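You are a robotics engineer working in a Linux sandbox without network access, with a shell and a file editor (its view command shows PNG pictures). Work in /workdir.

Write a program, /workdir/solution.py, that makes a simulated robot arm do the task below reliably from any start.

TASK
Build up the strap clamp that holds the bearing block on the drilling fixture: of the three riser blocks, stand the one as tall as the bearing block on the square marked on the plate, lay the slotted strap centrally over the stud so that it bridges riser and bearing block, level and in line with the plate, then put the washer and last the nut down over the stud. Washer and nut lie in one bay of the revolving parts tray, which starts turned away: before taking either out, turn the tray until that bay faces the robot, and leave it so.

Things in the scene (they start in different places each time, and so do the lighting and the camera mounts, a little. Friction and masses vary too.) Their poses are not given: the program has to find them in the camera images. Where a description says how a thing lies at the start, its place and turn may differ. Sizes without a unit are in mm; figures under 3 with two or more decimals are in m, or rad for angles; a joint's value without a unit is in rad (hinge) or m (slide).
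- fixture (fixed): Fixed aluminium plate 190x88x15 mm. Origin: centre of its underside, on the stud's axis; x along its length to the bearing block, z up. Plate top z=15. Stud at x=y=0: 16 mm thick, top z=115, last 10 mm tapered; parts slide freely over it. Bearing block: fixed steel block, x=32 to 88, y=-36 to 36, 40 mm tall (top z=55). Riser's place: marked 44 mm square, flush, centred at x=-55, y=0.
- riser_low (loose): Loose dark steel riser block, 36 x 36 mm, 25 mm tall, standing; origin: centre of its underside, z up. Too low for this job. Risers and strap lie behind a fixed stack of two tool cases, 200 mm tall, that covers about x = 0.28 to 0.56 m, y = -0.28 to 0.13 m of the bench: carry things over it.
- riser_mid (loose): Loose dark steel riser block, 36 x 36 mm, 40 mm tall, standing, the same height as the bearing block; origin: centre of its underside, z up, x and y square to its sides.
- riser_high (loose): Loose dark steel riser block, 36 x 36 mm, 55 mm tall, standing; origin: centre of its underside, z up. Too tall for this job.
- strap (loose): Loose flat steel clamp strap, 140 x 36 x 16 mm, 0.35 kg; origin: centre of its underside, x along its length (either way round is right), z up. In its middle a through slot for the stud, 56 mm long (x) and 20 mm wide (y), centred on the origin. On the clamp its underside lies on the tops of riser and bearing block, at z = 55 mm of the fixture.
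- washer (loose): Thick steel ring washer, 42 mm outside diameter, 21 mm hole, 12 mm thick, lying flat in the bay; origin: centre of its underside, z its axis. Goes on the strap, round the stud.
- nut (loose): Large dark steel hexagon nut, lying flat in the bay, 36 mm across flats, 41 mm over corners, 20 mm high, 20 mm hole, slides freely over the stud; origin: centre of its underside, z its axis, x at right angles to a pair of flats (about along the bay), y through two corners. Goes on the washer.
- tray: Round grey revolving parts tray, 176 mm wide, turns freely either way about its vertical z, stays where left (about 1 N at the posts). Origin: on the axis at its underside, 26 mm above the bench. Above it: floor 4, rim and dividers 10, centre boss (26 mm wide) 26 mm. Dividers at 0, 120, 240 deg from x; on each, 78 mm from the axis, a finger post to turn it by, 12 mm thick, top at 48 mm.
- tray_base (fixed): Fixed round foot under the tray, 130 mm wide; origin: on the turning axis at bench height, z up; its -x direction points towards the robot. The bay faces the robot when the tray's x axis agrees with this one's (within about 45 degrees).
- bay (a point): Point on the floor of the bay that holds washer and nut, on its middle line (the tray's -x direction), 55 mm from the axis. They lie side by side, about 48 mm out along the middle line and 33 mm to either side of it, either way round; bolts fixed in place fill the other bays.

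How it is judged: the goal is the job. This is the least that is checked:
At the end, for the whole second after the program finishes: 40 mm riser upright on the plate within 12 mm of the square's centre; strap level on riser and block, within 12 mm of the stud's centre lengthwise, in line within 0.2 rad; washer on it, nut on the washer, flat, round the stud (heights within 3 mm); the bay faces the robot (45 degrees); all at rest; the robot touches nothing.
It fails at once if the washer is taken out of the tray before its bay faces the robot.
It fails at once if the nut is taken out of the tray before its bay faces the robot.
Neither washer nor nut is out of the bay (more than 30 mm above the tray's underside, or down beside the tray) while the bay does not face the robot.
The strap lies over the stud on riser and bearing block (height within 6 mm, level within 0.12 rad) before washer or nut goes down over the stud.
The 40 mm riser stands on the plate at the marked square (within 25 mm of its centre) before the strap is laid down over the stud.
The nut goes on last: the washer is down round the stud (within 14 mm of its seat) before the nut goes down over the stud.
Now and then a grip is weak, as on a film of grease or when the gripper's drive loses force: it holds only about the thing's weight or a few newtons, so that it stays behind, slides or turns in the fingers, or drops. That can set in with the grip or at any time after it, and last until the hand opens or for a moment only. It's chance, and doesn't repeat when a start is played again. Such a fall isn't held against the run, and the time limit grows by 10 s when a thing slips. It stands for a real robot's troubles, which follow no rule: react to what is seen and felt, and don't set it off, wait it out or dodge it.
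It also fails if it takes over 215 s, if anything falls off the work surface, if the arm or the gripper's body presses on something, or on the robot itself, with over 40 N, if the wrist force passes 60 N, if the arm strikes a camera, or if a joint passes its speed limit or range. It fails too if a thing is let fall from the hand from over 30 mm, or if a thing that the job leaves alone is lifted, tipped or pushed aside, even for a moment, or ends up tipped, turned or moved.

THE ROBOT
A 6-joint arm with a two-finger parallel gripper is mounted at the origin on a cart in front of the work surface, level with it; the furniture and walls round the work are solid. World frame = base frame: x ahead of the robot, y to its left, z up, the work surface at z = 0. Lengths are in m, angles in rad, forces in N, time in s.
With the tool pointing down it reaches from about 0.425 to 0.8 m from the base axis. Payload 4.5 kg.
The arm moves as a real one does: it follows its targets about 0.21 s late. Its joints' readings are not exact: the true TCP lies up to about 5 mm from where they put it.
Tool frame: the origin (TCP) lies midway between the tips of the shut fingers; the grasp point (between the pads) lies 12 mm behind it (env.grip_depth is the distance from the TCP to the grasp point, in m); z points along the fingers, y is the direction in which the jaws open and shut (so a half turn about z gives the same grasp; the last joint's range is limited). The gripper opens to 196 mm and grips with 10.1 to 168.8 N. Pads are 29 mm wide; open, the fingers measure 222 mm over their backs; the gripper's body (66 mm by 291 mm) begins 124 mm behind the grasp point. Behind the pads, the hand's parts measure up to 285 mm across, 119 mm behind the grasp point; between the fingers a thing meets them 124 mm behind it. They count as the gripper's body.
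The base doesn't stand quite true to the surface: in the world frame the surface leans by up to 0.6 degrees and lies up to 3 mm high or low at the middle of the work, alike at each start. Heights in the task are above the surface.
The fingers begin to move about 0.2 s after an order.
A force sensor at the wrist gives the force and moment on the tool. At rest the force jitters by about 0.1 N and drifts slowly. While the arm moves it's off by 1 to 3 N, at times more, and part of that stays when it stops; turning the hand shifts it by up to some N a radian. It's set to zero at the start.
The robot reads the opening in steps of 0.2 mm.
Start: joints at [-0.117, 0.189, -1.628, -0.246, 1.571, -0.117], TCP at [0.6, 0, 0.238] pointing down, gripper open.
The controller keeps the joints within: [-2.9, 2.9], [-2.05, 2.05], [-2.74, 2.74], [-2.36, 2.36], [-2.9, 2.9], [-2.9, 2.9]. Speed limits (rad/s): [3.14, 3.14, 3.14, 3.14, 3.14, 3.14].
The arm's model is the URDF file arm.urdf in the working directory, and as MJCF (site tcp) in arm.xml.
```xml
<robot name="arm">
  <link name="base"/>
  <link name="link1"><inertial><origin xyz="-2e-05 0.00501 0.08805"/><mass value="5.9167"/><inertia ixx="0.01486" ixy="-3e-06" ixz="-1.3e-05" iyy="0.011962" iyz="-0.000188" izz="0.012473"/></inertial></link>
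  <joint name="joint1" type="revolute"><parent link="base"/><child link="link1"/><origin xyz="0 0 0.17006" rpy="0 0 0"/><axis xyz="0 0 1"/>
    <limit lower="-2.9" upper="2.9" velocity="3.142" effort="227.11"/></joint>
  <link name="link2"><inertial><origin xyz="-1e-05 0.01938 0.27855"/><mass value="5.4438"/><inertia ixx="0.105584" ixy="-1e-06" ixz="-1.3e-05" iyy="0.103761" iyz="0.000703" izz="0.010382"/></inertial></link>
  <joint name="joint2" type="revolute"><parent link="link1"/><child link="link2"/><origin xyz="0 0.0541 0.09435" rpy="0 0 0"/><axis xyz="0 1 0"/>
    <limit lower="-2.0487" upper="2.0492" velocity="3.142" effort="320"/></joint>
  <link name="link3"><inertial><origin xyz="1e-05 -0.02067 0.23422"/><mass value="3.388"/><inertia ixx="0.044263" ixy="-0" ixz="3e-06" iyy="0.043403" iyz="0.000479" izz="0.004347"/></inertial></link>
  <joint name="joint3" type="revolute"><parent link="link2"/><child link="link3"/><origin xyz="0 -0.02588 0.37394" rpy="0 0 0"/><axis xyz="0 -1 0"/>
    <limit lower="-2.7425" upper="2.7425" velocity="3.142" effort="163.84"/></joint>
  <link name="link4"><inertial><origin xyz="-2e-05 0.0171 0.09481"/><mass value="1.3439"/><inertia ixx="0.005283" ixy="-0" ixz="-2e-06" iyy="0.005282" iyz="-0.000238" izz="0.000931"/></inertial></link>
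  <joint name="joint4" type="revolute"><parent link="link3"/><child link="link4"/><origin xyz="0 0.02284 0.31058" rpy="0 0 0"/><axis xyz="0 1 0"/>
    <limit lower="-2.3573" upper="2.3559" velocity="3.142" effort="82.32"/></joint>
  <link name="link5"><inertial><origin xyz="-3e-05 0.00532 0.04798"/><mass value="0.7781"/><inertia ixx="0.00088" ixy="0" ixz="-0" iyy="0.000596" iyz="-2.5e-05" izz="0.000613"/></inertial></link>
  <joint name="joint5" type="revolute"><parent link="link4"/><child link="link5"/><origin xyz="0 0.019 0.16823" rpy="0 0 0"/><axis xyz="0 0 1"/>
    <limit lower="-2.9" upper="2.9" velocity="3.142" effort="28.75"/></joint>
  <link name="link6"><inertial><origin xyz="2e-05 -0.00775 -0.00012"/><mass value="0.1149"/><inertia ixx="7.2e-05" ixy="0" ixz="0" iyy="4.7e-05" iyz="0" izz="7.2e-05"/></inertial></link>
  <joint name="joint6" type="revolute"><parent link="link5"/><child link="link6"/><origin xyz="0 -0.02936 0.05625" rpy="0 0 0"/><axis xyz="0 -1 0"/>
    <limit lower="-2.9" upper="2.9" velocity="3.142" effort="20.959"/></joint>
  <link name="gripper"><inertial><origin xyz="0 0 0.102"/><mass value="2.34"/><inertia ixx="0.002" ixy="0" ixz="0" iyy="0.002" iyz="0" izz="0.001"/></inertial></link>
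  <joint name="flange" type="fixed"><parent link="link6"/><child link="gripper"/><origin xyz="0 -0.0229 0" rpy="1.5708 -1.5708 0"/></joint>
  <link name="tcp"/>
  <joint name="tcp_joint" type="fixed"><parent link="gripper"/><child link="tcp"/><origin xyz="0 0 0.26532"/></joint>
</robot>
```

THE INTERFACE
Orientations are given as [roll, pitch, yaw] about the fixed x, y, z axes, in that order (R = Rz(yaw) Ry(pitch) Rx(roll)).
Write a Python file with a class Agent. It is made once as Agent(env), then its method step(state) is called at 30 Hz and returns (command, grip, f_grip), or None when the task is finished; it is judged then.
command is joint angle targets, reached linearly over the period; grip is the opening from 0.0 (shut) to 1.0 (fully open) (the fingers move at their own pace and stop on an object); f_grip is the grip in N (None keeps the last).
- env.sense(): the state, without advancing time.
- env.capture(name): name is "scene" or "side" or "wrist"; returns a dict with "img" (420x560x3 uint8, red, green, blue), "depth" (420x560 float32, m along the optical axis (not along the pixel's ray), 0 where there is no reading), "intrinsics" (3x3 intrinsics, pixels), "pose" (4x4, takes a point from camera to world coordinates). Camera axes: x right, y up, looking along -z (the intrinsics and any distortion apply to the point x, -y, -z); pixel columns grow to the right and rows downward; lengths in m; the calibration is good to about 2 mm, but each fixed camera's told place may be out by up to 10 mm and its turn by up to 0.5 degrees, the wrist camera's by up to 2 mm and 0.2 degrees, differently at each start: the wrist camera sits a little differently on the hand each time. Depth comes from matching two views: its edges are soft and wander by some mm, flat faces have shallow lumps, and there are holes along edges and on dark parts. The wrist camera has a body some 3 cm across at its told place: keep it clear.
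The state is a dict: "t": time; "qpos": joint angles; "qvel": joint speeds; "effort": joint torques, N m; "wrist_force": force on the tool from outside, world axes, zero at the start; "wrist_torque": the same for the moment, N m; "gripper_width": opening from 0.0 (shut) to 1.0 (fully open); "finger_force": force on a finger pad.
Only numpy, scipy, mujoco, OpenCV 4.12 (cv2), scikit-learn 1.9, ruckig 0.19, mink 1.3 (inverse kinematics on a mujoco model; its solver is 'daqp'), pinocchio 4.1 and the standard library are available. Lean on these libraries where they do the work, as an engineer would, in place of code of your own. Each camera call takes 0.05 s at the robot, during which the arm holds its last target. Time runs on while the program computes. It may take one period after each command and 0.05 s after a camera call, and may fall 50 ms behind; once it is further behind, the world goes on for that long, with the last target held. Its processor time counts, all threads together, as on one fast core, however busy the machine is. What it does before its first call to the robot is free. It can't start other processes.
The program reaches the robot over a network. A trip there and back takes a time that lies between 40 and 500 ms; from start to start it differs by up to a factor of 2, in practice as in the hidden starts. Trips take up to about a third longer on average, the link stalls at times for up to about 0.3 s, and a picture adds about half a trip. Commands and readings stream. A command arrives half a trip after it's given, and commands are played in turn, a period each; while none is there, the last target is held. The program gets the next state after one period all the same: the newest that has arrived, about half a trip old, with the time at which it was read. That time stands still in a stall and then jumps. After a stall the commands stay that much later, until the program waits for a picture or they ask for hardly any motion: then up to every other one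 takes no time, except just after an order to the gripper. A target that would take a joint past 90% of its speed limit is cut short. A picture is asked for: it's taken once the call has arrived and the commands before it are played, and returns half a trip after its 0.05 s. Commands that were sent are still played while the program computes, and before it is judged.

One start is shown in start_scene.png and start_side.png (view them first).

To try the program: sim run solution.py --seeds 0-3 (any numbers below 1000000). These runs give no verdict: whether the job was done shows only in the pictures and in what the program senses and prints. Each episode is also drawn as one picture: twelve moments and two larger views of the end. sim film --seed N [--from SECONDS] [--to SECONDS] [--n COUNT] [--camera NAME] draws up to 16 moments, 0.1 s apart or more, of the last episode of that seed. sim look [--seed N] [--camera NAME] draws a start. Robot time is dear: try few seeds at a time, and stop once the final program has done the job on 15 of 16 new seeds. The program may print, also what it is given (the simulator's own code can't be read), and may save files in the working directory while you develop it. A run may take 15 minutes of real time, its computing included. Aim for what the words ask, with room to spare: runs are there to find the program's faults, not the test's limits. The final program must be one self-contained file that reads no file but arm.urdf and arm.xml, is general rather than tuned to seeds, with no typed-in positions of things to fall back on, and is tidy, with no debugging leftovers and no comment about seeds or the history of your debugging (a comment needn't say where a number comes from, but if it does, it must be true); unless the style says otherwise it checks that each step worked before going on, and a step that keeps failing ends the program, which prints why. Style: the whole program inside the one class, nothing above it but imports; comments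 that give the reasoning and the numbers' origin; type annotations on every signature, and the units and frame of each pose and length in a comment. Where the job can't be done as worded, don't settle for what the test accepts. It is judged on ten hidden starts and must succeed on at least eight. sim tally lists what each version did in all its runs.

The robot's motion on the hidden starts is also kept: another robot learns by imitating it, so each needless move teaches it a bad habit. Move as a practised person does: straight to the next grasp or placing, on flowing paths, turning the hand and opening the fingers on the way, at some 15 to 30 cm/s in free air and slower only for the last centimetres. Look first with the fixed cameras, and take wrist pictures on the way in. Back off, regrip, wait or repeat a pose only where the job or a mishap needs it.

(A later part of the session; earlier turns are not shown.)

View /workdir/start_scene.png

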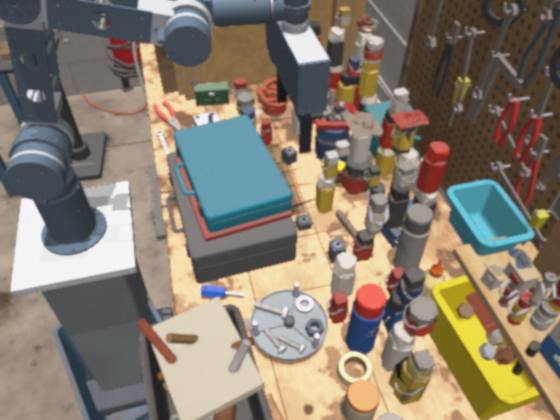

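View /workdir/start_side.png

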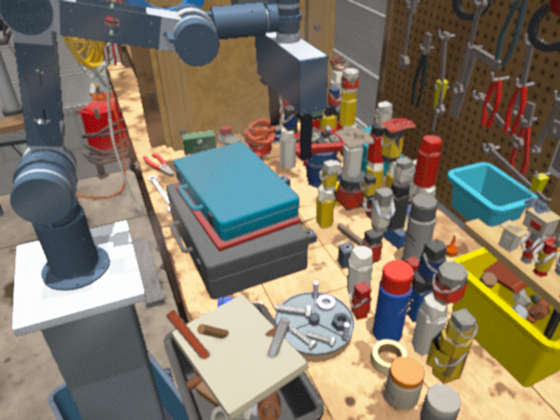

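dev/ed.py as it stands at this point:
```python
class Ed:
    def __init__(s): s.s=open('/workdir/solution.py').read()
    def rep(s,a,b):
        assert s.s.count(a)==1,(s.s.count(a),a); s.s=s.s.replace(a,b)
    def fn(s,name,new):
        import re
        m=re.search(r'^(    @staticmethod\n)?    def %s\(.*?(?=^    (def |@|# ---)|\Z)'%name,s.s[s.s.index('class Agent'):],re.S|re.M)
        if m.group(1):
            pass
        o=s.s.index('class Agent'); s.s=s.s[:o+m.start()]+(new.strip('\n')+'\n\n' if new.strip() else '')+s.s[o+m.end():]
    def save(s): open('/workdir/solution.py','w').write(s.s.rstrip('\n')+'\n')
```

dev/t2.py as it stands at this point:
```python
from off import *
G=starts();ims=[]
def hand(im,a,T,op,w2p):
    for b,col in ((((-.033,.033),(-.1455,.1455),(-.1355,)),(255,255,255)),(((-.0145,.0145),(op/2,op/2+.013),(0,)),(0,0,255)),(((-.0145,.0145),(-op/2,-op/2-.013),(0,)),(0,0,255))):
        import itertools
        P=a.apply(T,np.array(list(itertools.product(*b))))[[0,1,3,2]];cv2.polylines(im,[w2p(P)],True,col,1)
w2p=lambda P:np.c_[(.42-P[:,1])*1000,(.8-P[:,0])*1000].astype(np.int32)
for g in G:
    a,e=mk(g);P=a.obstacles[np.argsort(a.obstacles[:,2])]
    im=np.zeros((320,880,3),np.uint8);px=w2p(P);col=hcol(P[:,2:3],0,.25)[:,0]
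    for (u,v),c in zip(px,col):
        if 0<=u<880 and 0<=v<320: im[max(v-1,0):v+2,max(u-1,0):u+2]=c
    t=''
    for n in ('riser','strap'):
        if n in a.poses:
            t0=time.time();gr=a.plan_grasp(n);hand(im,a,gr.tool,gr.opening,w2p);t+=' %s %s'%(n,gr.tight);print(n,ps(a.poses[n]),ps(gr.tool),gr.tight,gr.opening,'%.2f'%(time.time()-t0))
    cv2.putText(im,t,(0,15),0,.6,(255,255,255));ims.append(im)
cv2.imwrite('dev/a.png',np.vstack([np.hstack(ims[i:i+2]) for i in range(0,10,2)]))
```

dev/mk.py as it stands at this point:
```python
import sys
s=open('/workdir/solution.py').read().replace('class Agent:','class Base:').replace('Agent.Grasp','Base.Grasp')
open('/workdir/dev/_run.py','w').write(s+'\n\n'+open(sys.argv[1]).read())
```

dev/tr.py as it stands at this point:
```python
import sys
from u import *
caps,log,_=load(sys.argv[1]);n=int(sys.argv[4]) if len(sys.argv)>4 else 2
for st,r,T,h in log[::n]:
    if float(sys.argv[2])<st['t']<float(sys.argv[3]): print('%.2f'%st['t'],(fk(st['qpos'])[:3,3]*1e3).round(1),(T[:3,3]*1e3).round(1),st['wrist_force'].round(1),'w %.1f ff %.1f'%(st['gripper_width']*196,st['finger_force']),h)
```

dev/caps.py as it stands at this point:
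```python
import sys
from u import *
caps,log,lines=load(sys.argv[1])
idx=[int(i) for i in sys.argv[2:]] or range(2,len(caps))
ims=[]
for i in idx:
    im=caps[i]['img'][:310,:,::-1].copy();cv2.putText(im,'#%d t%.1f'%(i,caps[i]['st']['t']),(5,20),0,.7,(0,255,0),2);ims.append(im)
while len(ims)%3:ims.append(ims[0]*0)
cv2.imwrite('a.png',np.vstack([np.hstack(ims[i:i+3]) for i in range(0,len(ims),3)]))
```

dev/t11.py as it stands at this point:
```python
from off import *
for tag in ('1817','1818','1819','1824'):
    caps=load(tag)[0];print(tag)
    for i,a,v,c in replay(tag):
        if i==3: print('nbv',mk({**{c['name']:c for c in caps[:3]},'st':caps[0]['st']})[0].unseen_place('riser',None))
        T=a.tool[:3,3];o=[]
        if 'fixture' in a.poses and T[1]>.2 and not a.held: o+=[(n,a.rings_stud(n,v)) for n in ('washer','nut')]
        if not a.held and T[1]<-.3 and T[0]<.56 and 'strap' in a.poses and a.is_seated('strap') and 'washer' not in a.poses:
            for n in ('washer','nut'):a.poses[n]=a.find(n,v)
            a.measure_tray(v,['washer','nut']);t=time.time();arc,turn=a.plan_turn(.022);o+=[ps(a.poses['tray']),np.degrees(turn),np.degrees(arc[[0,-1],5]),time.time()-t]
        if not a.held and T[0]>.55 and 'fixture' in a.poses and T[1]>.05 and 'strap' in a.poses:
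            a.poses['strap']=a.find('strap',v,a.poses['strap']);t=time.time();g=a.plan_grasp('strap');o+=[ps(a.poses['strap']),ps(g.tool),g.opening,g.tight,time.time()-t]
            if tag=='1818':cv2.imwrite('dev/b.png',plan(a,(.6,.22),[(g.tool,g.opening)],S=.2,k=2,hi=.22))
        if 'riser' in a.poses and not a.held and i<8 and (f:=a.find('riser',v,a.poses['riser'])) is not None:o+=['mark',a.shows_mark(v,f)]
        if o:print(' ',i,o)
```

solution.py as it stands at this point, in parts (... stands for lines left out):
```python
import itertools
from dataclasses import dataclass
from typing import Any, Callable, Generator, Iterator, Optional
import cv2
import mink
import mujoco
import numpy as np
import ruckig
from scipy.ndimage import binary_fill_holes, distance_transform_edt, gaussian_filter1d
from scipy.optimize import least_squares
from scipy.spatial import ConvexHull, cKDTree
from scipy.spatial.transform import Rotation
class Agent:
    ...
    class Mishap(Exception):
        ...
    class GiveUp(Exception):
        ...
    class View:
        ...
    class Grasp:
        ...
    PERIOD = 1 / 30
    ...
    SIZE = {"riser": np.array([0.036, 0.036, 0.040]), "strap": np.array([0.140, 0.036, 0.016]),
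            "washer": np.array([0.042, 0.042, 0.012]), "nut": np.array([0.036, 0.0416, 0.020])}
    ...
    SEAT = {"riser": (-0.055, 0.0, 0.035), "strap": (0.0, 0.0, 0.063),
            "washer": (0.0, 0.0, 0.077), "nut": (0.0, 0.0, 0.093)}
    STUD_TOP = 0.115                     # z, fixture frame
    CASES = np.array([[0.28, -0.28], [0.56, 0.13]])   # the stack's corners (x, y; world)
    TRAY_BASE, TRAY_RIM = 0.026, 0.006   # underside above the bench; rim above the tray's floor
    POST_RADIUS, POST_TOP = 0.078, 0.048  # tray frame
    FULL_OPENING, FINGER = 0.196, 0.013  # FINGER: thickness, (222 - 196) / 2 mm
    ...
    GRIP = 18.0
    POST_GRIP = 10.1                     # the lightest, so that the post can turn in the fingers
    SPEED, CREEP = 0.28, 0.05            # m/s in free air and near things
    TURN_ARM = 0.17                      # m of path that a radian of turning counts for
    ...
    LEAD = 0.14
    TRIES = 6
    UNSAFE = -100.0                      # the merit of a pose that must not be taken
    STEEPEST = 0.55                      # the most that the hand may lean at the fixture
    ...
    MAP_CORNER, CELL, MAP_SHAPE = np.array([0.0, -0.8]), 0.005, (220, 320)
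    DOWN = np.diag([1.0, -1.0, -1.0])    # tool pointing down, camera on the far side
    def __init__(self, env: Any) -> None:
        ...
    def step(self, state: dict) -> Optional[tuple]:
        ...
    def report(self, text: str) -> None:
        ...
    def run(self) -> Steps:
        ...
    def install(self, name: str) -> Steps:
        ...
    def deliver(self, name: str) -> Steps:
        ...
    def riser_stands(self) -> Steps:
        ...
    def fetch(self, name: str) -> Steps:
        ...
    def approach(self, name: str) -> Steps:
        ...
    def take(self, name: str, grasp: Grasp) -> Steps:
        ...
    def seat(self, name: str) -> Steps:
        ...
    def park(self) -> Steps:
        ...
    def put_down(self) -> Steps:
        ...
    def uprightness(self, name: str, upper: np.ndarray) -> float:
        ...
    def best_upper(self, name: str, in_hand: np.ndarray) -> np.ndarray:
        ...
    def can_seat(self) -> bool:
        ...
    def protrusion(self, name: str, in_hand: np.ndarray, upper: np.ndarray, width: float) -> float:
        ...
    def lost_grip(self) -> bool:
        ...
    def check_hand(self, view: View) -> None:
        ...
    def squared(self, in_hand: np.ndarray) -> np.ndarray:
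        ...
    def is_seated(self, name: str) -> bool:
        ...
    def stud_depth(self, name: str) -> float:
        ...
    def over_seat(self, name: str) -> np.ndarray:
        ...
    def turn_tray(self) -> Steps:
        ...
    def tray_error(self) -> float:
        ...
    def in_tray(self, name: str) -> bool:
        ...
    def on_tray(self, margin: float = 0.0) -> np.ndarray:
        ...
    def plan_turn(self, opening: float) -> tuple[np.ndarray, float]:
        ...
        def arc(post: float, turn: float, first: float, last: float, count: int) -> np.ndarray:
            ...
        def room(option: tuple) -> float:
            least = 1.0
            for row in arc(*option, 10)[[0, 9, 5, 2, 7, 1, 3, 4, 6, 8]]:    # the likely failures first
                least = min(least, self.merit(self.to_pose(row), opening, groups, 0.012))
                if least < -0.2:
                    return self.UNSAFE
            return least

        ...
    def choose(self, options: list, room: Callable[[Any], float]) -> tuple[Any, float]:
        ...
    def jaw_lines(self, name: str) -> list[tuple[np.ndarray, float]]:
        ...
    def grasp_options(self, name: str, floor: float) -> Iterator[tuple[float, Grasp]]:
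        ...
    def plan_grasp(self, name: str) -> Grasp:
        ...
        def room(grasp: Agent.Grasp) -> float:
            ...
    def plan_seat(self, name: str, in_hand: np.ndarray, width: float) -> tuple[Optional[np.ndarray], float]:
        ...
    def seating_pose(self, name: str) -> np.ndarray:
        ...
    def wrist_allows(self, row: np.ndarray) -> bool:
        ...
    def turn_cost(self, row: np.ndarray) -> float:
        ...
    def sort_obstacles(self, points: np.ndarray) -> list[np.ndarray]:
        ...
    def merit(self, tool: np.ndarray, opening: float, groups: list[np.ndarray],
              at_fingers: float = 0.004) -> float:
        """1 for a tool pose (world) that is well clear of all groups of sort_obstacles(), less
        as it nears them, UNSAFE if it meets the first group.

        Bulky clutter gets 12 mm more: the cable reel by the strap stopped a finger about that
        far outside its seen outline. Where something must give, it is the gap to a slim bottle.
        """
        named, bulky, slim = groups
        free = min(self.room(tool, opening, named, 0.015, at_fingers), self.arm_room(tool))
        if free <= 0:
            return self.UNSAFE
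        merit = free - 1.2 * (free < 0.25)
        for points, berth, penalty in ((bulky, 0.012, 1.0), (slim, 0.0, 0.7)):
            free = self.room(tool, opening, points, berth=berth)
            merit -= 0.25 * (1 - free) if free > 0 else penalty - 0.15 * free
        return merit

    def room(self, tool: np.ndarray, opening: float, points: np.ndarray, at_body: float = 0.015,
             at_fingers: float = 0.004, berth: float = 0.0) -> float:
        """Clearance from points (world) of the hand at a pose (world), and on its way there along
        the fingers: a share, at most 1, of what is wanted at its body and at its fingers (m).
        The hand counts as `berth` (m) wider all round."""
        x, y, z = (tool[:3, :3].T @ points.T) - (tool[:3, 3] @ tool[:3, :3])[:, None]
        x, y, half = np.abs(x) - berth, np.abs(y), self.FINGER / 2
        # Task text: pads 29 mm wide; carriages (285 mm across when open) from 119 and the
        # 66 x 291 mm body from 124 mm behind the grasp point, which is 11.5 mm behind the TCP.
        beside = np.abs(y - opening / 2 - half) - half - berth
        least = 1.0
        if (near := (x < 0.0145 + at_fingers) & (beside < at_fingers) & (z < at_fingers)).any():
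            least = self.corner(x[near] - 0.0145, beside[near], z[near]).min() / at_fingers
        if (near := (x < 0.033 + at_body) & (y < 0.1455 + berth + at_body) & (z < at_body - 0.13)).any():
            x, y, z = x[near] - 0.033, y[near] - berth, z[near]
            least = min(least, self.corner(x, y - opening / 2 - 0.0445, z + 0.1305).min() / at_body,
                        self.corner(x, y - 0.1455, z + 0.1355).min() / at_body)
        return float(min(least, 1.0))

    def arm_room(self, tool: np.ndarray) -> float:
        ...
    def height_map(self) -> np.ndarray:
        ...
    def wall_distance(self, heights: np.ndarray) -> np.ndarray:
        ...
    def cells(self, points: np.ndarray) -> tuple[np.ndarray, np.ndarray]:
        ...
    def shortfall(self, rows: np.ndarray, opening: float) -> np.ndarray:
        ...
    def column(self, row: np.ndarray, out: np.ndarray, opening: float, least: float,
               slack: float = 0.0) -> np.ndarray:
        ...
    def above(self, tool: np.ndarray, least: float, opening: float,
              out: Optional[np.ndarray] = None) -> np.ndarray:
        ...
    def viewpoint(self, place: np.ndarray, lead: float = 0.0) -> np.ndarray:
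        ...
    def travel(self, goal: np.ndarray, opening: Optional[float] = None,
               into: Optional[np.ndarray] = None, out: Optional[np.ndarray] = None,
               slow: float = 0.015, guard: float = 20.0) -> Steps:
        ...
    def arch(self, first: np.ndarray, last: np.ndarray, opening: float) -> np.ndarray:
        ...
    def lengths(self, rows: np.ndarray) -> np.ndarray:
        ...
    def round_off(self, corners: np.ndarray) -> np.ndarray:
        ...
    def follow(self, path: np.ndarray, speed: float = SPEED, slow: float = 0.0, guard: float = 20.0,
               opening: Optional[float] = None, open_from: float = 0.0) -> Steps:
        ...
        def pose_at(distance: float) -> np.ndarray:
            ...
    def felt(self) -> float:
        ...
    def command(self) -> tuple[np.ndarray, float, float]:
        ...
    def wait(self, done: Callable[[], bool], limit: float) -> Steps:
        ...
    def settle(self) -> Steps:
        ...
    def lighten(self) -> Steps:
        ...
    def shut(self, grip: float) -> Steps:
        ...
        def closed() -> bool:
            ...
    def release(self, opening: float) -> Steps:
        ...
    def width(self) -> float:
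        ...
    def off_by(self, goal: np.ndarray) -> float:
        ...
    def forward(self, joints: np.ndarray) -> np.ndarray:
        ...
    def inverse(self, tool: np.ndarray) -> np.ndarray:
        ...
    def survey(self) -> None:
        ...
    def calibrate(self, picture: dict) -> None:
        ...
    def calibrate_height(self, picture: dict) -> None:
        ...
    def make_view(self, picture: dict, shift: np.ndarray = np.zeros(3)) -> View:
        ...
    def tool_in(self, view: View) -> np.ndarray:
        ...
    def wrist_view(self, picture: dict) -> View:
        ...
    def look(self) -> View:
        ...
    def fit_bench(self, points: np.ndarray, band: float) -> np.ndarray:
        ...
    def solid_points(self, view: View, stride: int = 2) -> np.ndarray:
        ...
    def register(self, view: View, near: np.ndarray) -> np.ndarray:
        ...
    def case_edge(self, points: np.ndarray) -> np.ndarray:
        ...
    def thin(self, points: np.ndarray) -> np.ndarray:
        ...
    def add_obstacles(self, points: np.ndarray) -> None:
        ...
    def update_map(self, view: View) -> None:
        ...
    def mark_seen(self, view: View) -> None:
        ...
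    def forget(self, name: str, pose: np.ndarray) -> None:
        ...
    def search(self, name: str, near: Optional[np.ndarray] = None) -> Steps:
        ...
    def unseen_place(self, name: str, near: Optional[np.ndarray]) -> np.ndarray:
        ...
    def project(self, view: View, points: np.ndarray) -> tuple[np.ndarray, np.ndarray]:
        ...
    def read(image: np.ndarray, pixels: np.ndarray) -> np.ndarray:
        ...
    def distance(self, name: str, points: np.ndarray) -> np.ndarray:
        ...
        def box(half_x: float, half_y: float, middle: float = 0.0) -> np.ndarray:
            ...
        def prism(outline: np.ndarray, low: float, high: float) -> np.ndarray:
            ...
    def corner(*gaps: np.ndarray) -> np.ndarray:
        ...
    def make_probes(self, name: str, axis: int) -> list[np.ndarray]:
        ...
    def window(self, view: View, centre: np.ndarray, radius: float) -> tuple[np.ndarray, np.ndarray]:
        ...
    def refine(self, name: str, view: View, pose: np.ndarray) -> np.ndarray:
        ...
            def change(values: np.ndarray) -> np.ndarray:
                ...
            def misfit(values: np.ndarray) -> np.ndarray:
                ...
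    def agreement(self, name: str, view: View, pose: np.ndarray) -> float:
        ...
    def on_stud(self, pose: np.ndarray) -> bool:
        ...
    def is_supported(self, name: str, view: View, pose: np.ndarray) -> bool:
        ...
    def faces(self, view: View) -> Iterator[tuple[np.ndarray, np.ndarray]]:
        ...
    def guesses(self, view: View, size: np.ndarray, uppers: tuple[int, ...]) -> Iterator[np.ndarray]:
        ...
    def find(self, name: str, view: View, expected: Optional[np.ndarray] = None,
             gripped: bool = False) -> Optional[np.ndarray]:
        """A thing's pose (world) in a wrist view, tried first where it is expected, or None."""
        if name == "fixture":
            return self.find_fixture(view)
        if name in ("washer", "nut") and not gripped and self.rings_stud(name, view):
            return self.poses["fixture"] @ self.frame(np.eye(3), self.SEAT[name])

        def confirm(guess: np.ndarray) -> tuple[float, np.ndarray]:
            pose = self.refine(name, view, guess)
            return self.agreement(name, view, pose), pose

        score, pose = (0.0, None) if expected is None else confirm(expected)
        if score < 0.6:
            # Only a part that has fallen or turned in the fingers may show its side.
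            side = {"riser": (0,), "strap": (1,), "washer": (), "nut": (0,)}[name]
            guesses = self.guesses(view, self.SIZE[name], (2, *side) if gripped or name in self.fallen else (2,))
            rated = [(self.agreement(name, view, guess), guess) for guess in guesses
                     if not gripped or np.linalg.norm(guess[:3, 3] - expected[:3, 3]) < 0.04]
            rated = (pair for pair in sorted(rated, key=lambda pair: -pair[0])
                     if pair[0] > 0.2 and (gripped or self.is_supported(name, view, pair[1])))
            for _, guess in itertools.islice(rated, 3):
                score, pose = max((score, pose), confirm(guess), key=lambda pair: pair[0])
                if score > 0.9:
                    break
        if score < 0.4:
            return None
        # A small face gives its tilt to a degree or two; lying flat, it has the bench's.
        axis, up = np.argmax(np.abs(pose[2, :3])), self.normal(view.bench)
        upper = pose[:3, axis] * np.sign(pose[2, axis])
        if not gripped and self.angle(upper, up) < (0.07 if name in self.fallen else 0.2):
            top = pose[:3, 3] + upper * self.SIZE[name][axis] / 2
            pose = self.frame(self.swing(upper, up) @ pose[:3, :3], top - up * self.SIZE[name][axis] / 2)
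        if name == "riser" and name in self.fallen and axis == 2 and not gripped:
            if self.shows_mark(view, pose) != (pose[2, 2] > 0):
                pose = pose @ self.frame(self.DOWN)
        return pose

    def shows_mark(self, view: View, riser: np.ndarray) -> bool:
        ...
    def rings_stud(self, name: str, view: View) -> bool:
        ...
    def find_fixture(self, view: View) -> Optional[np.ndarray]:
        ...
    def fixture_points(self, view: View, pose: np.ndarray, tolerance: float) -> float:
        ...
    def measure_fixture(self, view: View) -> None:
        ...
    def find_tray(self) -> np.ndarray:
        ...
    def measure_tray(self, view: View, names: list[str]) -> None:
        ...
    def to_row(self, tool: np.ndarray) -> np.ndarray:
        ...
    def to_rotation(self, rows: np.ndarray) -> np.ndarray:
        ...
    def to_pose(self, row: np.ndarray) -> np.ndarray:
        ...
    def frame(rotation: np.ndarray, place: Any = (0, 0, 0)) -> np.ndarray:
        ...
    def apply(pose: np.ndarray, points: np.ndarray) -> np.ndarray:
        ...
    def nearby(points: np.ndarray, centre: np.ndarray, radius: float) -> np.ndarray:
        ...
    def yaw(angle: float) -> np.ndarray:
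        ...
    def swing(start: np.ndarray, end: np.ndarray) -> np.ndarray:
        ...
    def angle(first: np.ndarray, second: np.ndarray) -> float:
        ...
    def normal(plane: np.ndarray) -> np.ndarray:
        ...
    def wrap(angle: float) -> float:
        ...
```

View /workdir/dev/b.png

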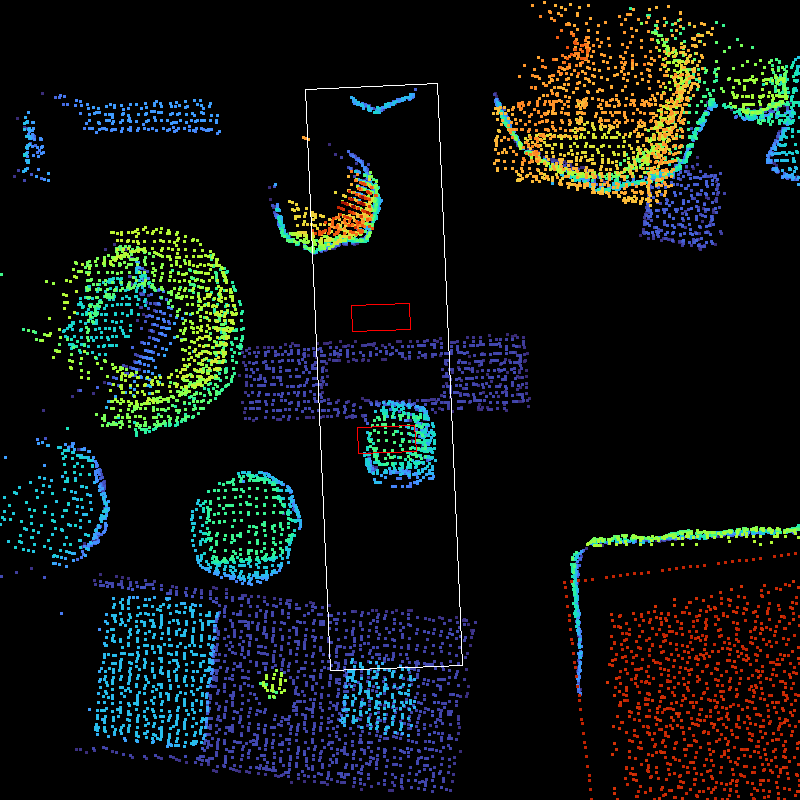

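```bash
cd /workdir/dev; python - <<'E'
from ed import Ed
e=Ed()
e.rep('''            least = self.corner(x[near] - 0.0145, beside[near], z[near]).min() / at_fingers
''','''            gap = self.corner(x[near] - 0.0145, beside[near], z[near]).min()
            least = gap / (at_fingers if gap > 0 else at_body)    # overlaps all count alike
''')
e.rep('((bulky, 0.012, 1.0), (slim, 0.0, 0.7))','((bulky, 0.012, 1.5), (slim, 0.0, 0.7))')
e.rep('penalty - 0.15 * free','penalty - 0.25 * free')
e.rep('if least < -0.2:','if least < -0.3:')
e.rep('''            if self.shows_mark(view, pose) != (pose[2, 2] > 0):
                pose = pose @ self.frame(self.DOWN)''','''            if self.shows_mark(view, pose) == (pose[2, 2] < 0):
                pose = pose @ self.frame(self.DOWN)''')
e.fn('shows_mark','''
    def shows_mark(self, view: View, riser: np.ndarray) -> Optional[bool]:
        """Whether the upper face of a riser at this pose (world) is its top, which in the pictures
        has a dark hole 10 mm wide with a bright rim. None if the face's middle is hidden."""
        offsets = np.indices((19, 19)).reshape(2, -1).T * 0.001 - 0.009
        face = np.column_stack([offsets, np.full(len(offsets), 0.02 * np.sign(riser[2, 2]))])
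        pixels, depth = self.project(view, self.apply(riser, face))
        if np.mean(np.abs(self.read(view.depth, pixels) - depth) < 0.004) < 0.8:
            return None
        shades, radius = self.read(view.image[..., 1], pixels), np.hypot(*offsets.T)
        return bool(np.percentile(shades[radius > 0.004], 85) > 1.8 * np.median(shades[radius < 0.003]))
''')
e.save()
E
python t2.py | grep True; python t11.py | grep 'mark\|True, 0\|False, 0'; cd ..; mkdir -p old; mv data/r_*.txt old; python dev/mk.py dev/plain.py; sim run dev/_run.py --seeds 21-26; grep -h 'err\|ok=False' data/r_*.txt
```

```text
riser (635.6 -136.5 18.8 yaw 155.8 tilt 0.5) (635.5 -136.4 11.8 yaw -24.2 tilt 0.5) True 0.048 0.19
riser (606.7 -132.5 18.7 yaw 71.8 tilt 0.4) (614.7 -135.2 22.9 yaw -18.2 tilt 5.3) True 0.048 0.19
strap (679.7 180.6 7.9 yaw 102.7 tilt 0.4) (671.8 215.4 6.9 yaw -77.2 tilt 14.7) True 0.048 0.18
  3 ['mark', True]
  5 [('washer', False), ('nut', False), 'mark', True]
  6 ['(645.2 197.2 8.8 yaw 95.7 tilt 0.4)', '(645.5 197.2 5.0 yaw 5.7 tilt 4.7)', np.float64(0.14700000000000002), False, 0.20990872383117676]
  3 ['mark', True]
  5 [('washer', False), ('nut', False), 'mark', True]
  6 [('washer', False), ('nut', False), '(610.8 228.0 7.9 yaw 92.5 tilt 0.2)', '(610.8 228.0 2.9 yaw 92.5 tilt 0.2)', np.float64(0.048), True, 0.5614149570465088]
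  3 ['mark', True]
  6 [('washer', False), ('nut', False), 'mark', True]
  7 ['(604.3 191.1 7.4 yaw 89.7 tilt 0.2)', '(604.3 191.1 8.4 yaw -0.3 tilt 0.2)', np.float64(0.15200000000000002), False, 0.10123682022094727]
  5 ['mark', None]
  7 [('washer', False), ('nut', False), 'mark', True]
  8 [('washer', False), ('nut', False), '(632.8 207.5 8.7 yaw 65.9 tilt 0.3)', '(633.0 207.4 10.9 yaw 155.9 tilt 5.3)', np.float64(0.15200000000000002), True, 0.5693545341491699]
seed 21: ran (53.46 s, 2.03 s of it while the program computed)
  peaks (forces smoothed over 0.04 s; joint_speed as a share of its limit): {'wrist_N': 24.78, 'joint_speed': 0.52}
  printed:
    r_220993_2070
      10.5 s  riser is in place
      12.3 s  no grasp of the strap keeps well clear of the clutter: going in slowly
      20.1 s  strap is in place
      29.6 s  tray turned by -151 degrees
      40.2 s  washer is in place
      51.9 s  nut is in place
      51.9 s  the clamp is built
    {'riser': '(-53.3 1.4 35.3 y-3 t0.2)', 'strap': '(1.0 1.7 63.2 y-0 t0.1)', 'washer': '(-0.9 0.0 77.3 y0 t0.1)', 'nut': '(0.0 0.0 93.0 y-0 t0.0)'}
seed 22: ran (61.96 s, 1.73 s of it while the program computed)
  peaks (forces smoothed over 0.04 s; joint_speed as a share of its limit): {'wrist_N': 30.91, 'joint_speed': 0.48}
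  printed:
    r_220993_2066
       6.6 s  riser: it slipped from the fingers
      18.1 s  riser is in place
      28.3 s  strap is in place
      36.7 s  tray turned by -169 degrees
      47.8 s  washer is in place
      60.4 s  nut is in place
      60.4 s  the clamp is built
    {'riser': '(-51.0 -0.1 36.2 y90 t0.5)', 'strap': '(3.4 1.3 63.7 y-0 t0.5)', 'washer': '(0.1 0.1 77.6 y0 t0.4)', 'nut': '(0.0 0.0 93.0 y0 t0.0)'}
seed 23: ran (16.05 s, 0.8 s of it while the program computed)
  peaks (forces smoothed over 0.04 s; joint_speed as a share of its limit): {'wrist_N': 2.05, 'joint_speed': 0.48}
  printed:
    r_220993_2071
      14.6 s  giving up: the riser is nowhere to be seen
seed 24: ran (28.27 s, 1.05 s of it while the program computed)
  peaks (forces smoothed over 0.04 s; joint_speed as a share of its limit): {'wrist_N': 5.34, 'joint_speed': 0.38}
  printed:
    r_220994_2072
      13.0 s  riser is in place
      26.9 s  giving up: the strap is nowhere to be seen
    {'riser': '(-53.1 2.0 34.4 y90 t0.2)'}
seed 25: ran (78.11 s, 3.75 s of it while the program computed)
  peaks (forces smoothed over 0.04 s; joint_speed as a share of its limit): {'wrist_N': 30.44, 'joint_speed': 0.53}
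  printed:
    r_221027_2109
      13.6 s  riser: it is not where it was seen
      20.9 s  no grasp of the riser keeps well clear of the clutter: going in slowly
      31.1 s  riser is in place
      33.5 s  no grasp of the strap keeps well clear of the clutter: going in slowly
      43.4 s  strap is in place
      51.4 s  tray turned by -138 degrees
      63.9 s  washer is in place
      76.6 s  nut is in place
      76.6 s  the clamp is built
    {'riser': '(-51.6 4.5 34.8 y89 t0.5)', 'strap': '(2.1 4.3 62.7 y1 t0.4)', 'washer': '(-0.2 -0.0 77.1 y-0 t0.1)', 'nut': '(0.0 0.0 93.0 y0 t0.0)'}
seed 26: ran (9.68 s, 0.47 s of it while the program computed)
  peaks (forces smoothed over 0.04 s; joint_speed as a share of its limit): {'wrist_N': 4.94, 'joint_speed': 0.24}
  printed:
    r_221057_2117
       8.1 s  giving up: there is no room for the hand to seat the riser
    {'riser': '(-445.1 -39.9 20.7 y-90 t0.6)', 'strap': '(-147.2 -132.3 10.3 y18 t0.5)'}
seed 21 drawn, picture: /workdir/pics/film_29_21.png
seed 22 drawn, picture: /workdir/pics/film_29_22.png
seed 23 drawn, picture: /workdir/pics/film_29_23.png
seed 24 drawn, picture: /workdir/pics/film_29_24.png
seed 25 drawn, picture: /workdir/pics/film_29_25.png
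seed 26 drawn, picture: /workdir/pics/film_29_26.png
6 run
  31.7 tray (516.7 -391.6 23.2 y147 t0.3) err -169.3
  38.3 tray (517.3 -391.0 23.8 y-20 t0.6) err -1.8
  51.3 tray (517.1 -391.9 23.5 y-21 t0.8) err -1.7
  23.4 tray (469.7 -370.5 24.7 y128 t0.5) err -150.8
  31.2 tray (471.5 -370.7 24.7 y-15 t0.8) err -7.4
  43.4 tray (470.9 -370.8 24.5 y-16 t0.9) err -7.2
  47.1 tray (473.9 -415.4 24.9 y113 t0.6) err -137.5
  53.3 tray (475.7 -416.7 25.1 y-24 t0.8) err -0.9
  67.4 tray (474.8 -418.1 24.7 y-24 t0.5) err -1.2
```

```bash
cd /workdir; for t in 2071 2072 2109 2117; do echo == $t; head -n 42 data/r_*$t.txt; done; echo; head -n 22 data/r_*2066.txt; cd dev; python tr.py 2066 4.8 6.8 3; python caps.py 2071 2 3 4; cp a.png a1.png; python caps.py 2072 2 4 5 6 7 8; cp a.png a2.png; python caps.py 2109 2 3 4 5 6 7; cp a.png a3.png; python -c "
import cv2,numpy as np
cv2.imwrite('a.png',np.vstack([cv2.imread('a%d.png'%i) for i in (1,2,3)]))"
```

View /workdir/dev/a.png

```text
== 2071
   0.0 #2 find riser None 
   0.0 #2 find strap (632.2 209.3 8.5 y66 t0.4) 1.00
   0.0 #2 find riser None 
   3.1   move 3.1s to (617.9 -326.0 200.0 y-105 t0.0) ok=True Fmax [2.1 4.1 2.3] w 196.0 ff 0.0
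   3.3 #3 find riser None 
   5.4   move 2.1s to (641.4 -154.2 225.0 y18 t0.0) ok=True Fmax [2.5 4.  2.1] w 196.0 ff 0.0
   5.7 #4 find riser None 
   7.4   move 1.7s to (491.9 -174.2 300.0 y103 t0.0) ok=True Fmax [3.3 2.3 1.4] w 196.0 ff 0.0
   7.6 #5 find riser None 
  10.0   move 2.3s to (542.4 233.2 200.0 y23 t0.0) ok=True Fmax [3.5 3.1 1.4] w 196.0 ff 0.0
  10.2 #6 find riser None 
  12.0   move 1.8s to (451.9 117.0 300.0 y-64 t0.0) ok=True Fmax [1.6 2.8 2.2] w 196.0 ff 0.0
  12.2 #7 find riser None 
  14.4   move 2.2s to (352.5 263.3 200.0 y69 t0.0) ok=True Fmax [2.2 3.3 2. ] w 196.0 ff 0.0
  14.6 #8 find riser None 
  14.6 ** giving up: the riser is nowhere to be seen
== 2072
   0.0 #2 find riser (619.4 -235.9 19.9 y62 t0.4) 0.64
   0.0 #2 find strap None 
   0.0 grasp (612.9 -246.0 16.6 y-28 t15.4) open 67 False
   2.8   move 2.8s to (646.4 -264.7 156.5 y-28 t15.4) ok=True Fmax [2.1 2.6 3. ] w 67.0 ff 0.0
   3.1 #3 find riser (621.1 -235.0 21.1 y62 t0.4) 0.89
   3.1 grasp (620.4 -234.6 17.8 y-28 t15.3) open 48 False
   4.6   move 1.5s to (620.4 -234.6 17.8 y-28 t15.3) ok=True Fmax [1.7 1.4 2.9] w 47.9 ff 0.0
   8.6   move 3.2s to (420.6 238.7 200.0 y61 t0.0) ok=True Fmax [1.6 3.2 5.3] w 35.8 ff 18.0
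   8.9 #4 find riser (423.9 236.2 203.9 y152 t14.8) 0.98
   8.9 hand (0.0 -0.0 -3.4 y-90 t15.0) -> (0.3 0.0 -2.8 y-90 t15.0)
   8.9 #4 find fixture (437.9 332.8 3.0 y90 t0.2) 
  11.1   move 2.1s to (437.7 276.9 35.8 y90 t15.1) ok=True Fmax [2.  2.4 5. ] w 35.8 ff 18.0
  12.7   move 1.0s to (438.2 306.7 146.9 y90 t15.1) ok=True Fmax [1.3 1.5 3. ] w 47.7 ff 0.0
  13.0 fixture (438.3 331.2 2.7 y90 t0.4)
  13.0 #5 find riser (436.7 278.2 37.2 y-180 t0.4) 0.84
  13.0 ** riser is in place
  13.0 #5 find strap None 
  14.8   move 1.7s to (646.9 239.6 220.0 y20 t0.0) ok=True Fmax [1.8 2.3 1.8] w 47.7 ff 0.0
  15.1 #6 find strap None 
  17.1   move 2.0s to (476.0 94.7 300.0 y-82 t0.0) ok=True Fmax [1.4 1.9 1.5] w 47.7 ff 0.0
  17.4 #7 find strap None 
  18.6   move 1.3s to (457.3 -96.0 300.0 y-75 t0.0) ok=True Fmax [1.7 2.9 1.4] w 47.7 ff 0.0
  18.9 #8 find strap None 
  20.5   move 1.6s to (592.7 -306.0 200.0 y-105 t0.0) ok=True Fmax [1.8 3.6 1.7] w 47.7 ff 0.0
  20.8 #9 find strap None 
  22.4   move 1.5s to (553.8 -496.7 210.0 y-164 t0.0) ok=True Fmax [2.4 2.6 1.6] w 47.7 ff 0.0
  22.7 #10 find strap None 
  26.6   move 3.8s to (419.5 132.8 230.0 y50 t0.0) ok=True Fmax [2.7 1.9 2.6] w 47.7 ff 0.0
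  26.9 #11 find strap None 
  26.9 ** giving up: the strap is nowhere to be seen
== 2109
   0.0 #2 find riser (660.1 -61.4 18.8 y86 t0.4) 0.59
   0.0 #2 find strap (688.9 105.7 8.4 y65 t0.4) 0.82
   0.0 grasp (652.9 -60.9 14.3 y-4 t9.8) open 48 True
   1.9   move 1.9s to (619.6 -59.8 206.4 y-4 t9.8) ok=True Fmax [0.7 2.4 1.6] w 100.5 ff 0.0
   2.2 #3 find riser None 
   4.1   move 1.9s to (517.5 -57.7 300.0 y-115 t0.0) ok=True Fmax [1.5 1.4 1.5] w 47.9 ff 0.0
   4.4 #4 find riser (659.9 -61.8 20.0 y-178 t0.2) 0.55
   4.4 grasp (660.7 -61.8 15.6 y2 t9.8) open 48 True
   6.5   move 2.1s to (626.6 -63.5 212.7 y2 t9.8) ok=True Fmax [1.7 1.6 2. ] w 47.9 ff 0.0
   6.8 #5 find riser None 
   8.8   move 2.0s to (517.7 -62.8 300.0 y-115 t0.0) ok=True Fmax [1.4 1.1 1.8] w 47.9 ff 0.0
   9.1 #6 find riser None 
  11.3   move 2.3s to (476.9 65.9 300.0 y40 t0.0) ok=True Fmax [1.3 0.9 2.1] w 47.9 ff 0.0
  11.7 #7 find riser (659.0 -60.8 18.1 y88 t0.5) 0.70
  11.7 grasp (659.7 -60.8 13.5 y-2 t9.7) open 48 True
  13.3   move 1.6s to (627.9 -61.1 200.8 y-2 t9.7) ok=True Fmax [1.8 1.4 1.8] w 47.9 ff 0.0
  13.6 #8 find riser None 
  13.6 ** riser: it is not where it was seen
  13.6 #8 find riser None 
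  14.7   move 1.1s to (560.0 19.0 220.0 y2 t0.0) ok=True Fmax [2.  1.8 1.6] w 47.9 ff 0.0
  15.0 #9 find riser (660.7 -61.4 18.8 y87 t0.4) 0.61
  15.0 grasp (653.4 -61.0 14.4 y-3 t9.8) open 48 True
  16.1   move 1.2s to (622.8 -60.8 191.7 y-3 t9.8) ok=True Fmax [1.2 2.  1.1] w 47.9 ff 0.0
  16.5 #10 find riser None 
  18.4   move 1.9s to (516.9 -47.5 300.0 y-113 t0.0) ok=True Fmax [1.9 1.4 1.5] w 47.9 ff 0.0
  18.7 #11 find riser (660.0 -63.1 19.3 y85 t0.2) 0.65
  18.7 grasp (652.8 -62.5 14.9 y-5 t9.8) open 48 True
  20.7   move 2.0s to (622.2 -60.4 192.3 y-5 t9.8) ok=True Fmax [1.7 1.4 2.2] w 47.9 ff 0.0
  20.9 #12 find riser (661.8 -60.2 19.0 y89 t0.5) 0.41
  20.9 grasp (662.6 -60.2 14.6 y-1 t9.9) open 48 True
  20.9 ** no grasp of the riser keeps well clear of the clutter: going in slowly
  23.3   move 2.4s to (662.6 -60.2 14.6 y-1 t9.9) ok=True Fmax [1.7 1.4 2.7] w 47.9 ff 0.0
  26.8   move 2.7s to (451.2 216.3 200.0 y73 t0.0) ok=True Fmax [2.3 2.1 5.7] w 35.8 ff 17.9
  27.1 #13 find riser (452.3 211.3 208.9 y163 t10.4) 0.98
  27.1 hand (0.0 0.0 -4.5 y-90 t10.0) -> (-2.4 0.0 -6.3 y-90 t10.4)
  27.1 #13 find fixture (421.4 334.6 1.5 y88 t0.3) 
  29.2   move 2.1s to (419.4 283.1 31.1 y88 t10.6) ok=True Fmax [1.3 1.3 5.2] w 35.8 ff 17.9
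  30.8   move 0.9s to (419.1 262.8 139.2 y88 t10.6) ok=True Fmax [1.  1.2 2.8] w 47.7 ff 0.0
  31.1 fixture (421.4 334.2 1.4 y88 t0.4)
  31.1 #14 find riser (417.9 280.2 36.2 y177 t0.5) 1.00
  31.1 ** riser is in place
  31.1 grasp (688.9 105.7 9.4 y65 t0.4) open 48 True
== 2117
   0.0 #2 find riser (605.6 -171.3 18.8 y3 t0.5) 0.87
   0.0 #2 find strap (679.0 134.0 8.7 y112 t0.5) 0.95
   0.0 grasp (605.5 -171.3 11.8 y3 t0.5) open 48 False
   2.4   move 2.4s to (606.1 -172.0 121.8 y3 t0.5) ok=True Fmax [1.1 2.2 2.3] w 48.1 ff 0.0
   2.8 #3 find riser (607.2 -169.6 19.8 y4 t0.5) 0.98
   2.8 grasp (607.2 -169.5 12.8 y4 t0.5) open 48 False
   4.0   move 1.3s to (607.2 -169.5 12.8 y4 t0.5) ok=True Fmax [0.8 1.8 3.7] w 47.9 ff 0.0
   7.8   move 2.9s to (416.4 253.3 200.0 y63 t0.0) ok=True Fmax [1.9 3.4 5.7] w 35.8 ff 17.9
   8.1 #4 find riser (415.3 251.8 208.8 y63 t0.2) 1.00
   8.1 hand (0.0 0.0 -7.0 y-0 t0.0) -> (-0.1 0.0 -7.1 y-0 t0.0)
   8.1 #4 find fixture (536.9 271.8 0.0 y94 t0.6) 
   8.1 ** giving up: there is no room for the hand to seat the riser

   0.0 #2 find riser (643.3 -296.6 17.0 y53 t0.3) 0.98
   0.0 #2 find strap (604.0 193.6 6.8 y90 t0.3) 0.96
   0.0 grasp (644.0 -297.1 12.5 y-37 t9.7) open 48 False
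   3.0   move 3.0s to (624.9 -283.0 150.5 y-37 t9.7) ok=True Fmax [1.4 3.1 3.2] w 47.9 ff 0.0
   3.3 #3 find riser (644.2 -293.0 17.5 y53 t0.3) 1.00
   3.3 grasp (644.8 -293.5 13.1 y-37 t9.7) open 48 False
   4.7   move 1.4s to (644.8 -293.5 13.1 y-37 t9.7) ok=True Fmax [1.1 1.3 3.2] w 47.9 ff 0.0
   6.6 ** riser: it slipped from the fingers
   6.6 grasp (640.1 -290.7 9.5 y-37 t4.7) open 48 False
   7.2   move 0.6s to (630.7 -284.2 149.1 y-37 t4.7) ok=True Fmax [1.1 2.2 4. ] w 47.9 ff 0.0
   7.5 #4 find riser (641.0 -289.9 17.7 y51 t0.3) 0.98
   7.5 grasp (641.6 -290.4 13.3 y-39 t9.8) open 48 False
   8.9   move 1.4s to (641.6 -290.4 13.3 y-39 t9.8) ok=True Fmax [1.2 1.5 2.9] w 47.9 ff 0.0
  13.2   move 3.4s to (422.8 230.9 200.0 y76 t0.0) ok=True Fmax [1.7 2.3 5.1] w 35.8 ff 17.9
  13.5 #5 find riser (422.1 230.1 207.4 y168 t10.1) 1.00
  13.5 hand (-0.0 0.0 -4.5 y-90 t10.0) -> (0.4 0.0 -5.3 y-90 t10.0)
  13.5 #5 find fixture (451.9 277.0 -1.1 y93 t0.4) 
  15.6   move 2.0s to (454.9 222.4 28.9 y93 t10.3) ok=True Fmax [2.3 1.3 4.9] w 35.8 ff 17.9
  17.8   move 0.9s to (456.4 202.9 137.1 y93 t10.3) ok=True Fmax [2.2 1.2 3.2] w 47.7 ff 0.0
  18.1 fixture (451.2 277.3 0.2 y93 t0.3)
  18.1 #6 find riser (455.2 223.9 35.1 y-177 t0.5) 1.00
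  18.1 ** riser is in place
5.03 [ 644.8 -293.5   13.5] [ 644.8 -293.5   13.1] [-0.   0.3  0.1] w 47.9 ff 0.0 None
5.12 [ 644.8 -293.5   13.3] [ 644.8 -293.5   13.1] [-0.2  0.5  0. ] w 47.9 ff 0.0 None
5.23 [ 644.8 -293.5   13.2] [ 644.8 -293.5   13.1] [-0.1  0.5 -0. ] w 47.9 ff 0.0 None
5.33 [ 644.8 -293.5   13.1] [ 644.8 -293.5   13.1] [-0.   0.4 -0. ] w 47.9 ff 0.0 None
5.43 [ 644.8 -293.5   13.1] [ 644.8 -293.5   13.1] [-0.1  0.4  0. ] w 47.7 ff 0.0 None
5.53 [ 644.8 -293.5   13.1] [ 644.8 -293.5   13.1] [ 2.9  1.3 -1.3] w 35.8 ff 17.8 None
5.62 [ 644.8 -293.5   13.1] [ 644.8 -293.5   13.1] [0.1 0.1 0.1] w 35.8 ff 18.0 riser
5.73 [ 644.8 -293.5   13.1] [ 644.5 -293.3   15. ] [-0.1  0.3  0.1] w 35.8 ff 18.0 riser
5.83 [ 644.8 -293.5   13.1] [ 643.4 -292.5   23.2] [-0.2  0.4  0.2] w 35.8 ff 18.0 riser
5.93 [ 644.8 -293.5   13.1] [ 641.2 -290.9   39.2] [-0.1  0.3  0.1] w 35.8 ff 18.0 riser
6.03 [ 644.6 -293.3   13.5] [ 637.9 -288.5   62.6] [ 0.2  0.1 -3.1] w 35.8 ff 18.0 riser
6.13 [ 643.4 -292.7   19.1] [ 634.1 -285.7   89.9] [-0.3 -0.2 -3.9] w 35.8 ff 18.0 riser
6.22 [ 641.8 -291.8   31.7] [ 630.  -281.6  117.2] [-0.1  0.6 -3.5] w 35.8 ff 18.0 riser
6.33 [ 639.5 -290.3   53.2] [ 624.8 -272.6  141.5] [ 0.8 -0.3  0.1] w 11.7 ff 0.0 None
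6.43 [ 635.7 -287.1   81.8] [ 621.4 -265.1  152.5] [-1.   0.  -0.7] w 1.2 ff 0.0 None
6.53 [ 632.1 -282.4  107.1] [ 621.1 -264.3  153.5] [-0.3 -0.7  0.4] w 0.4 ff 0.0 None
6.62 [ 627.1 -273.5  132.2] [ 621.4 -264.9  153.4] [-0.5 -1.   2.2] w 0.4 ff 0.0 None
6.73 [ 623.2 -264.7  150.6] [ 623.2 -268.7  152.5] [-0.4  2.   4. ] w 0.8 ff 0.0 None
```

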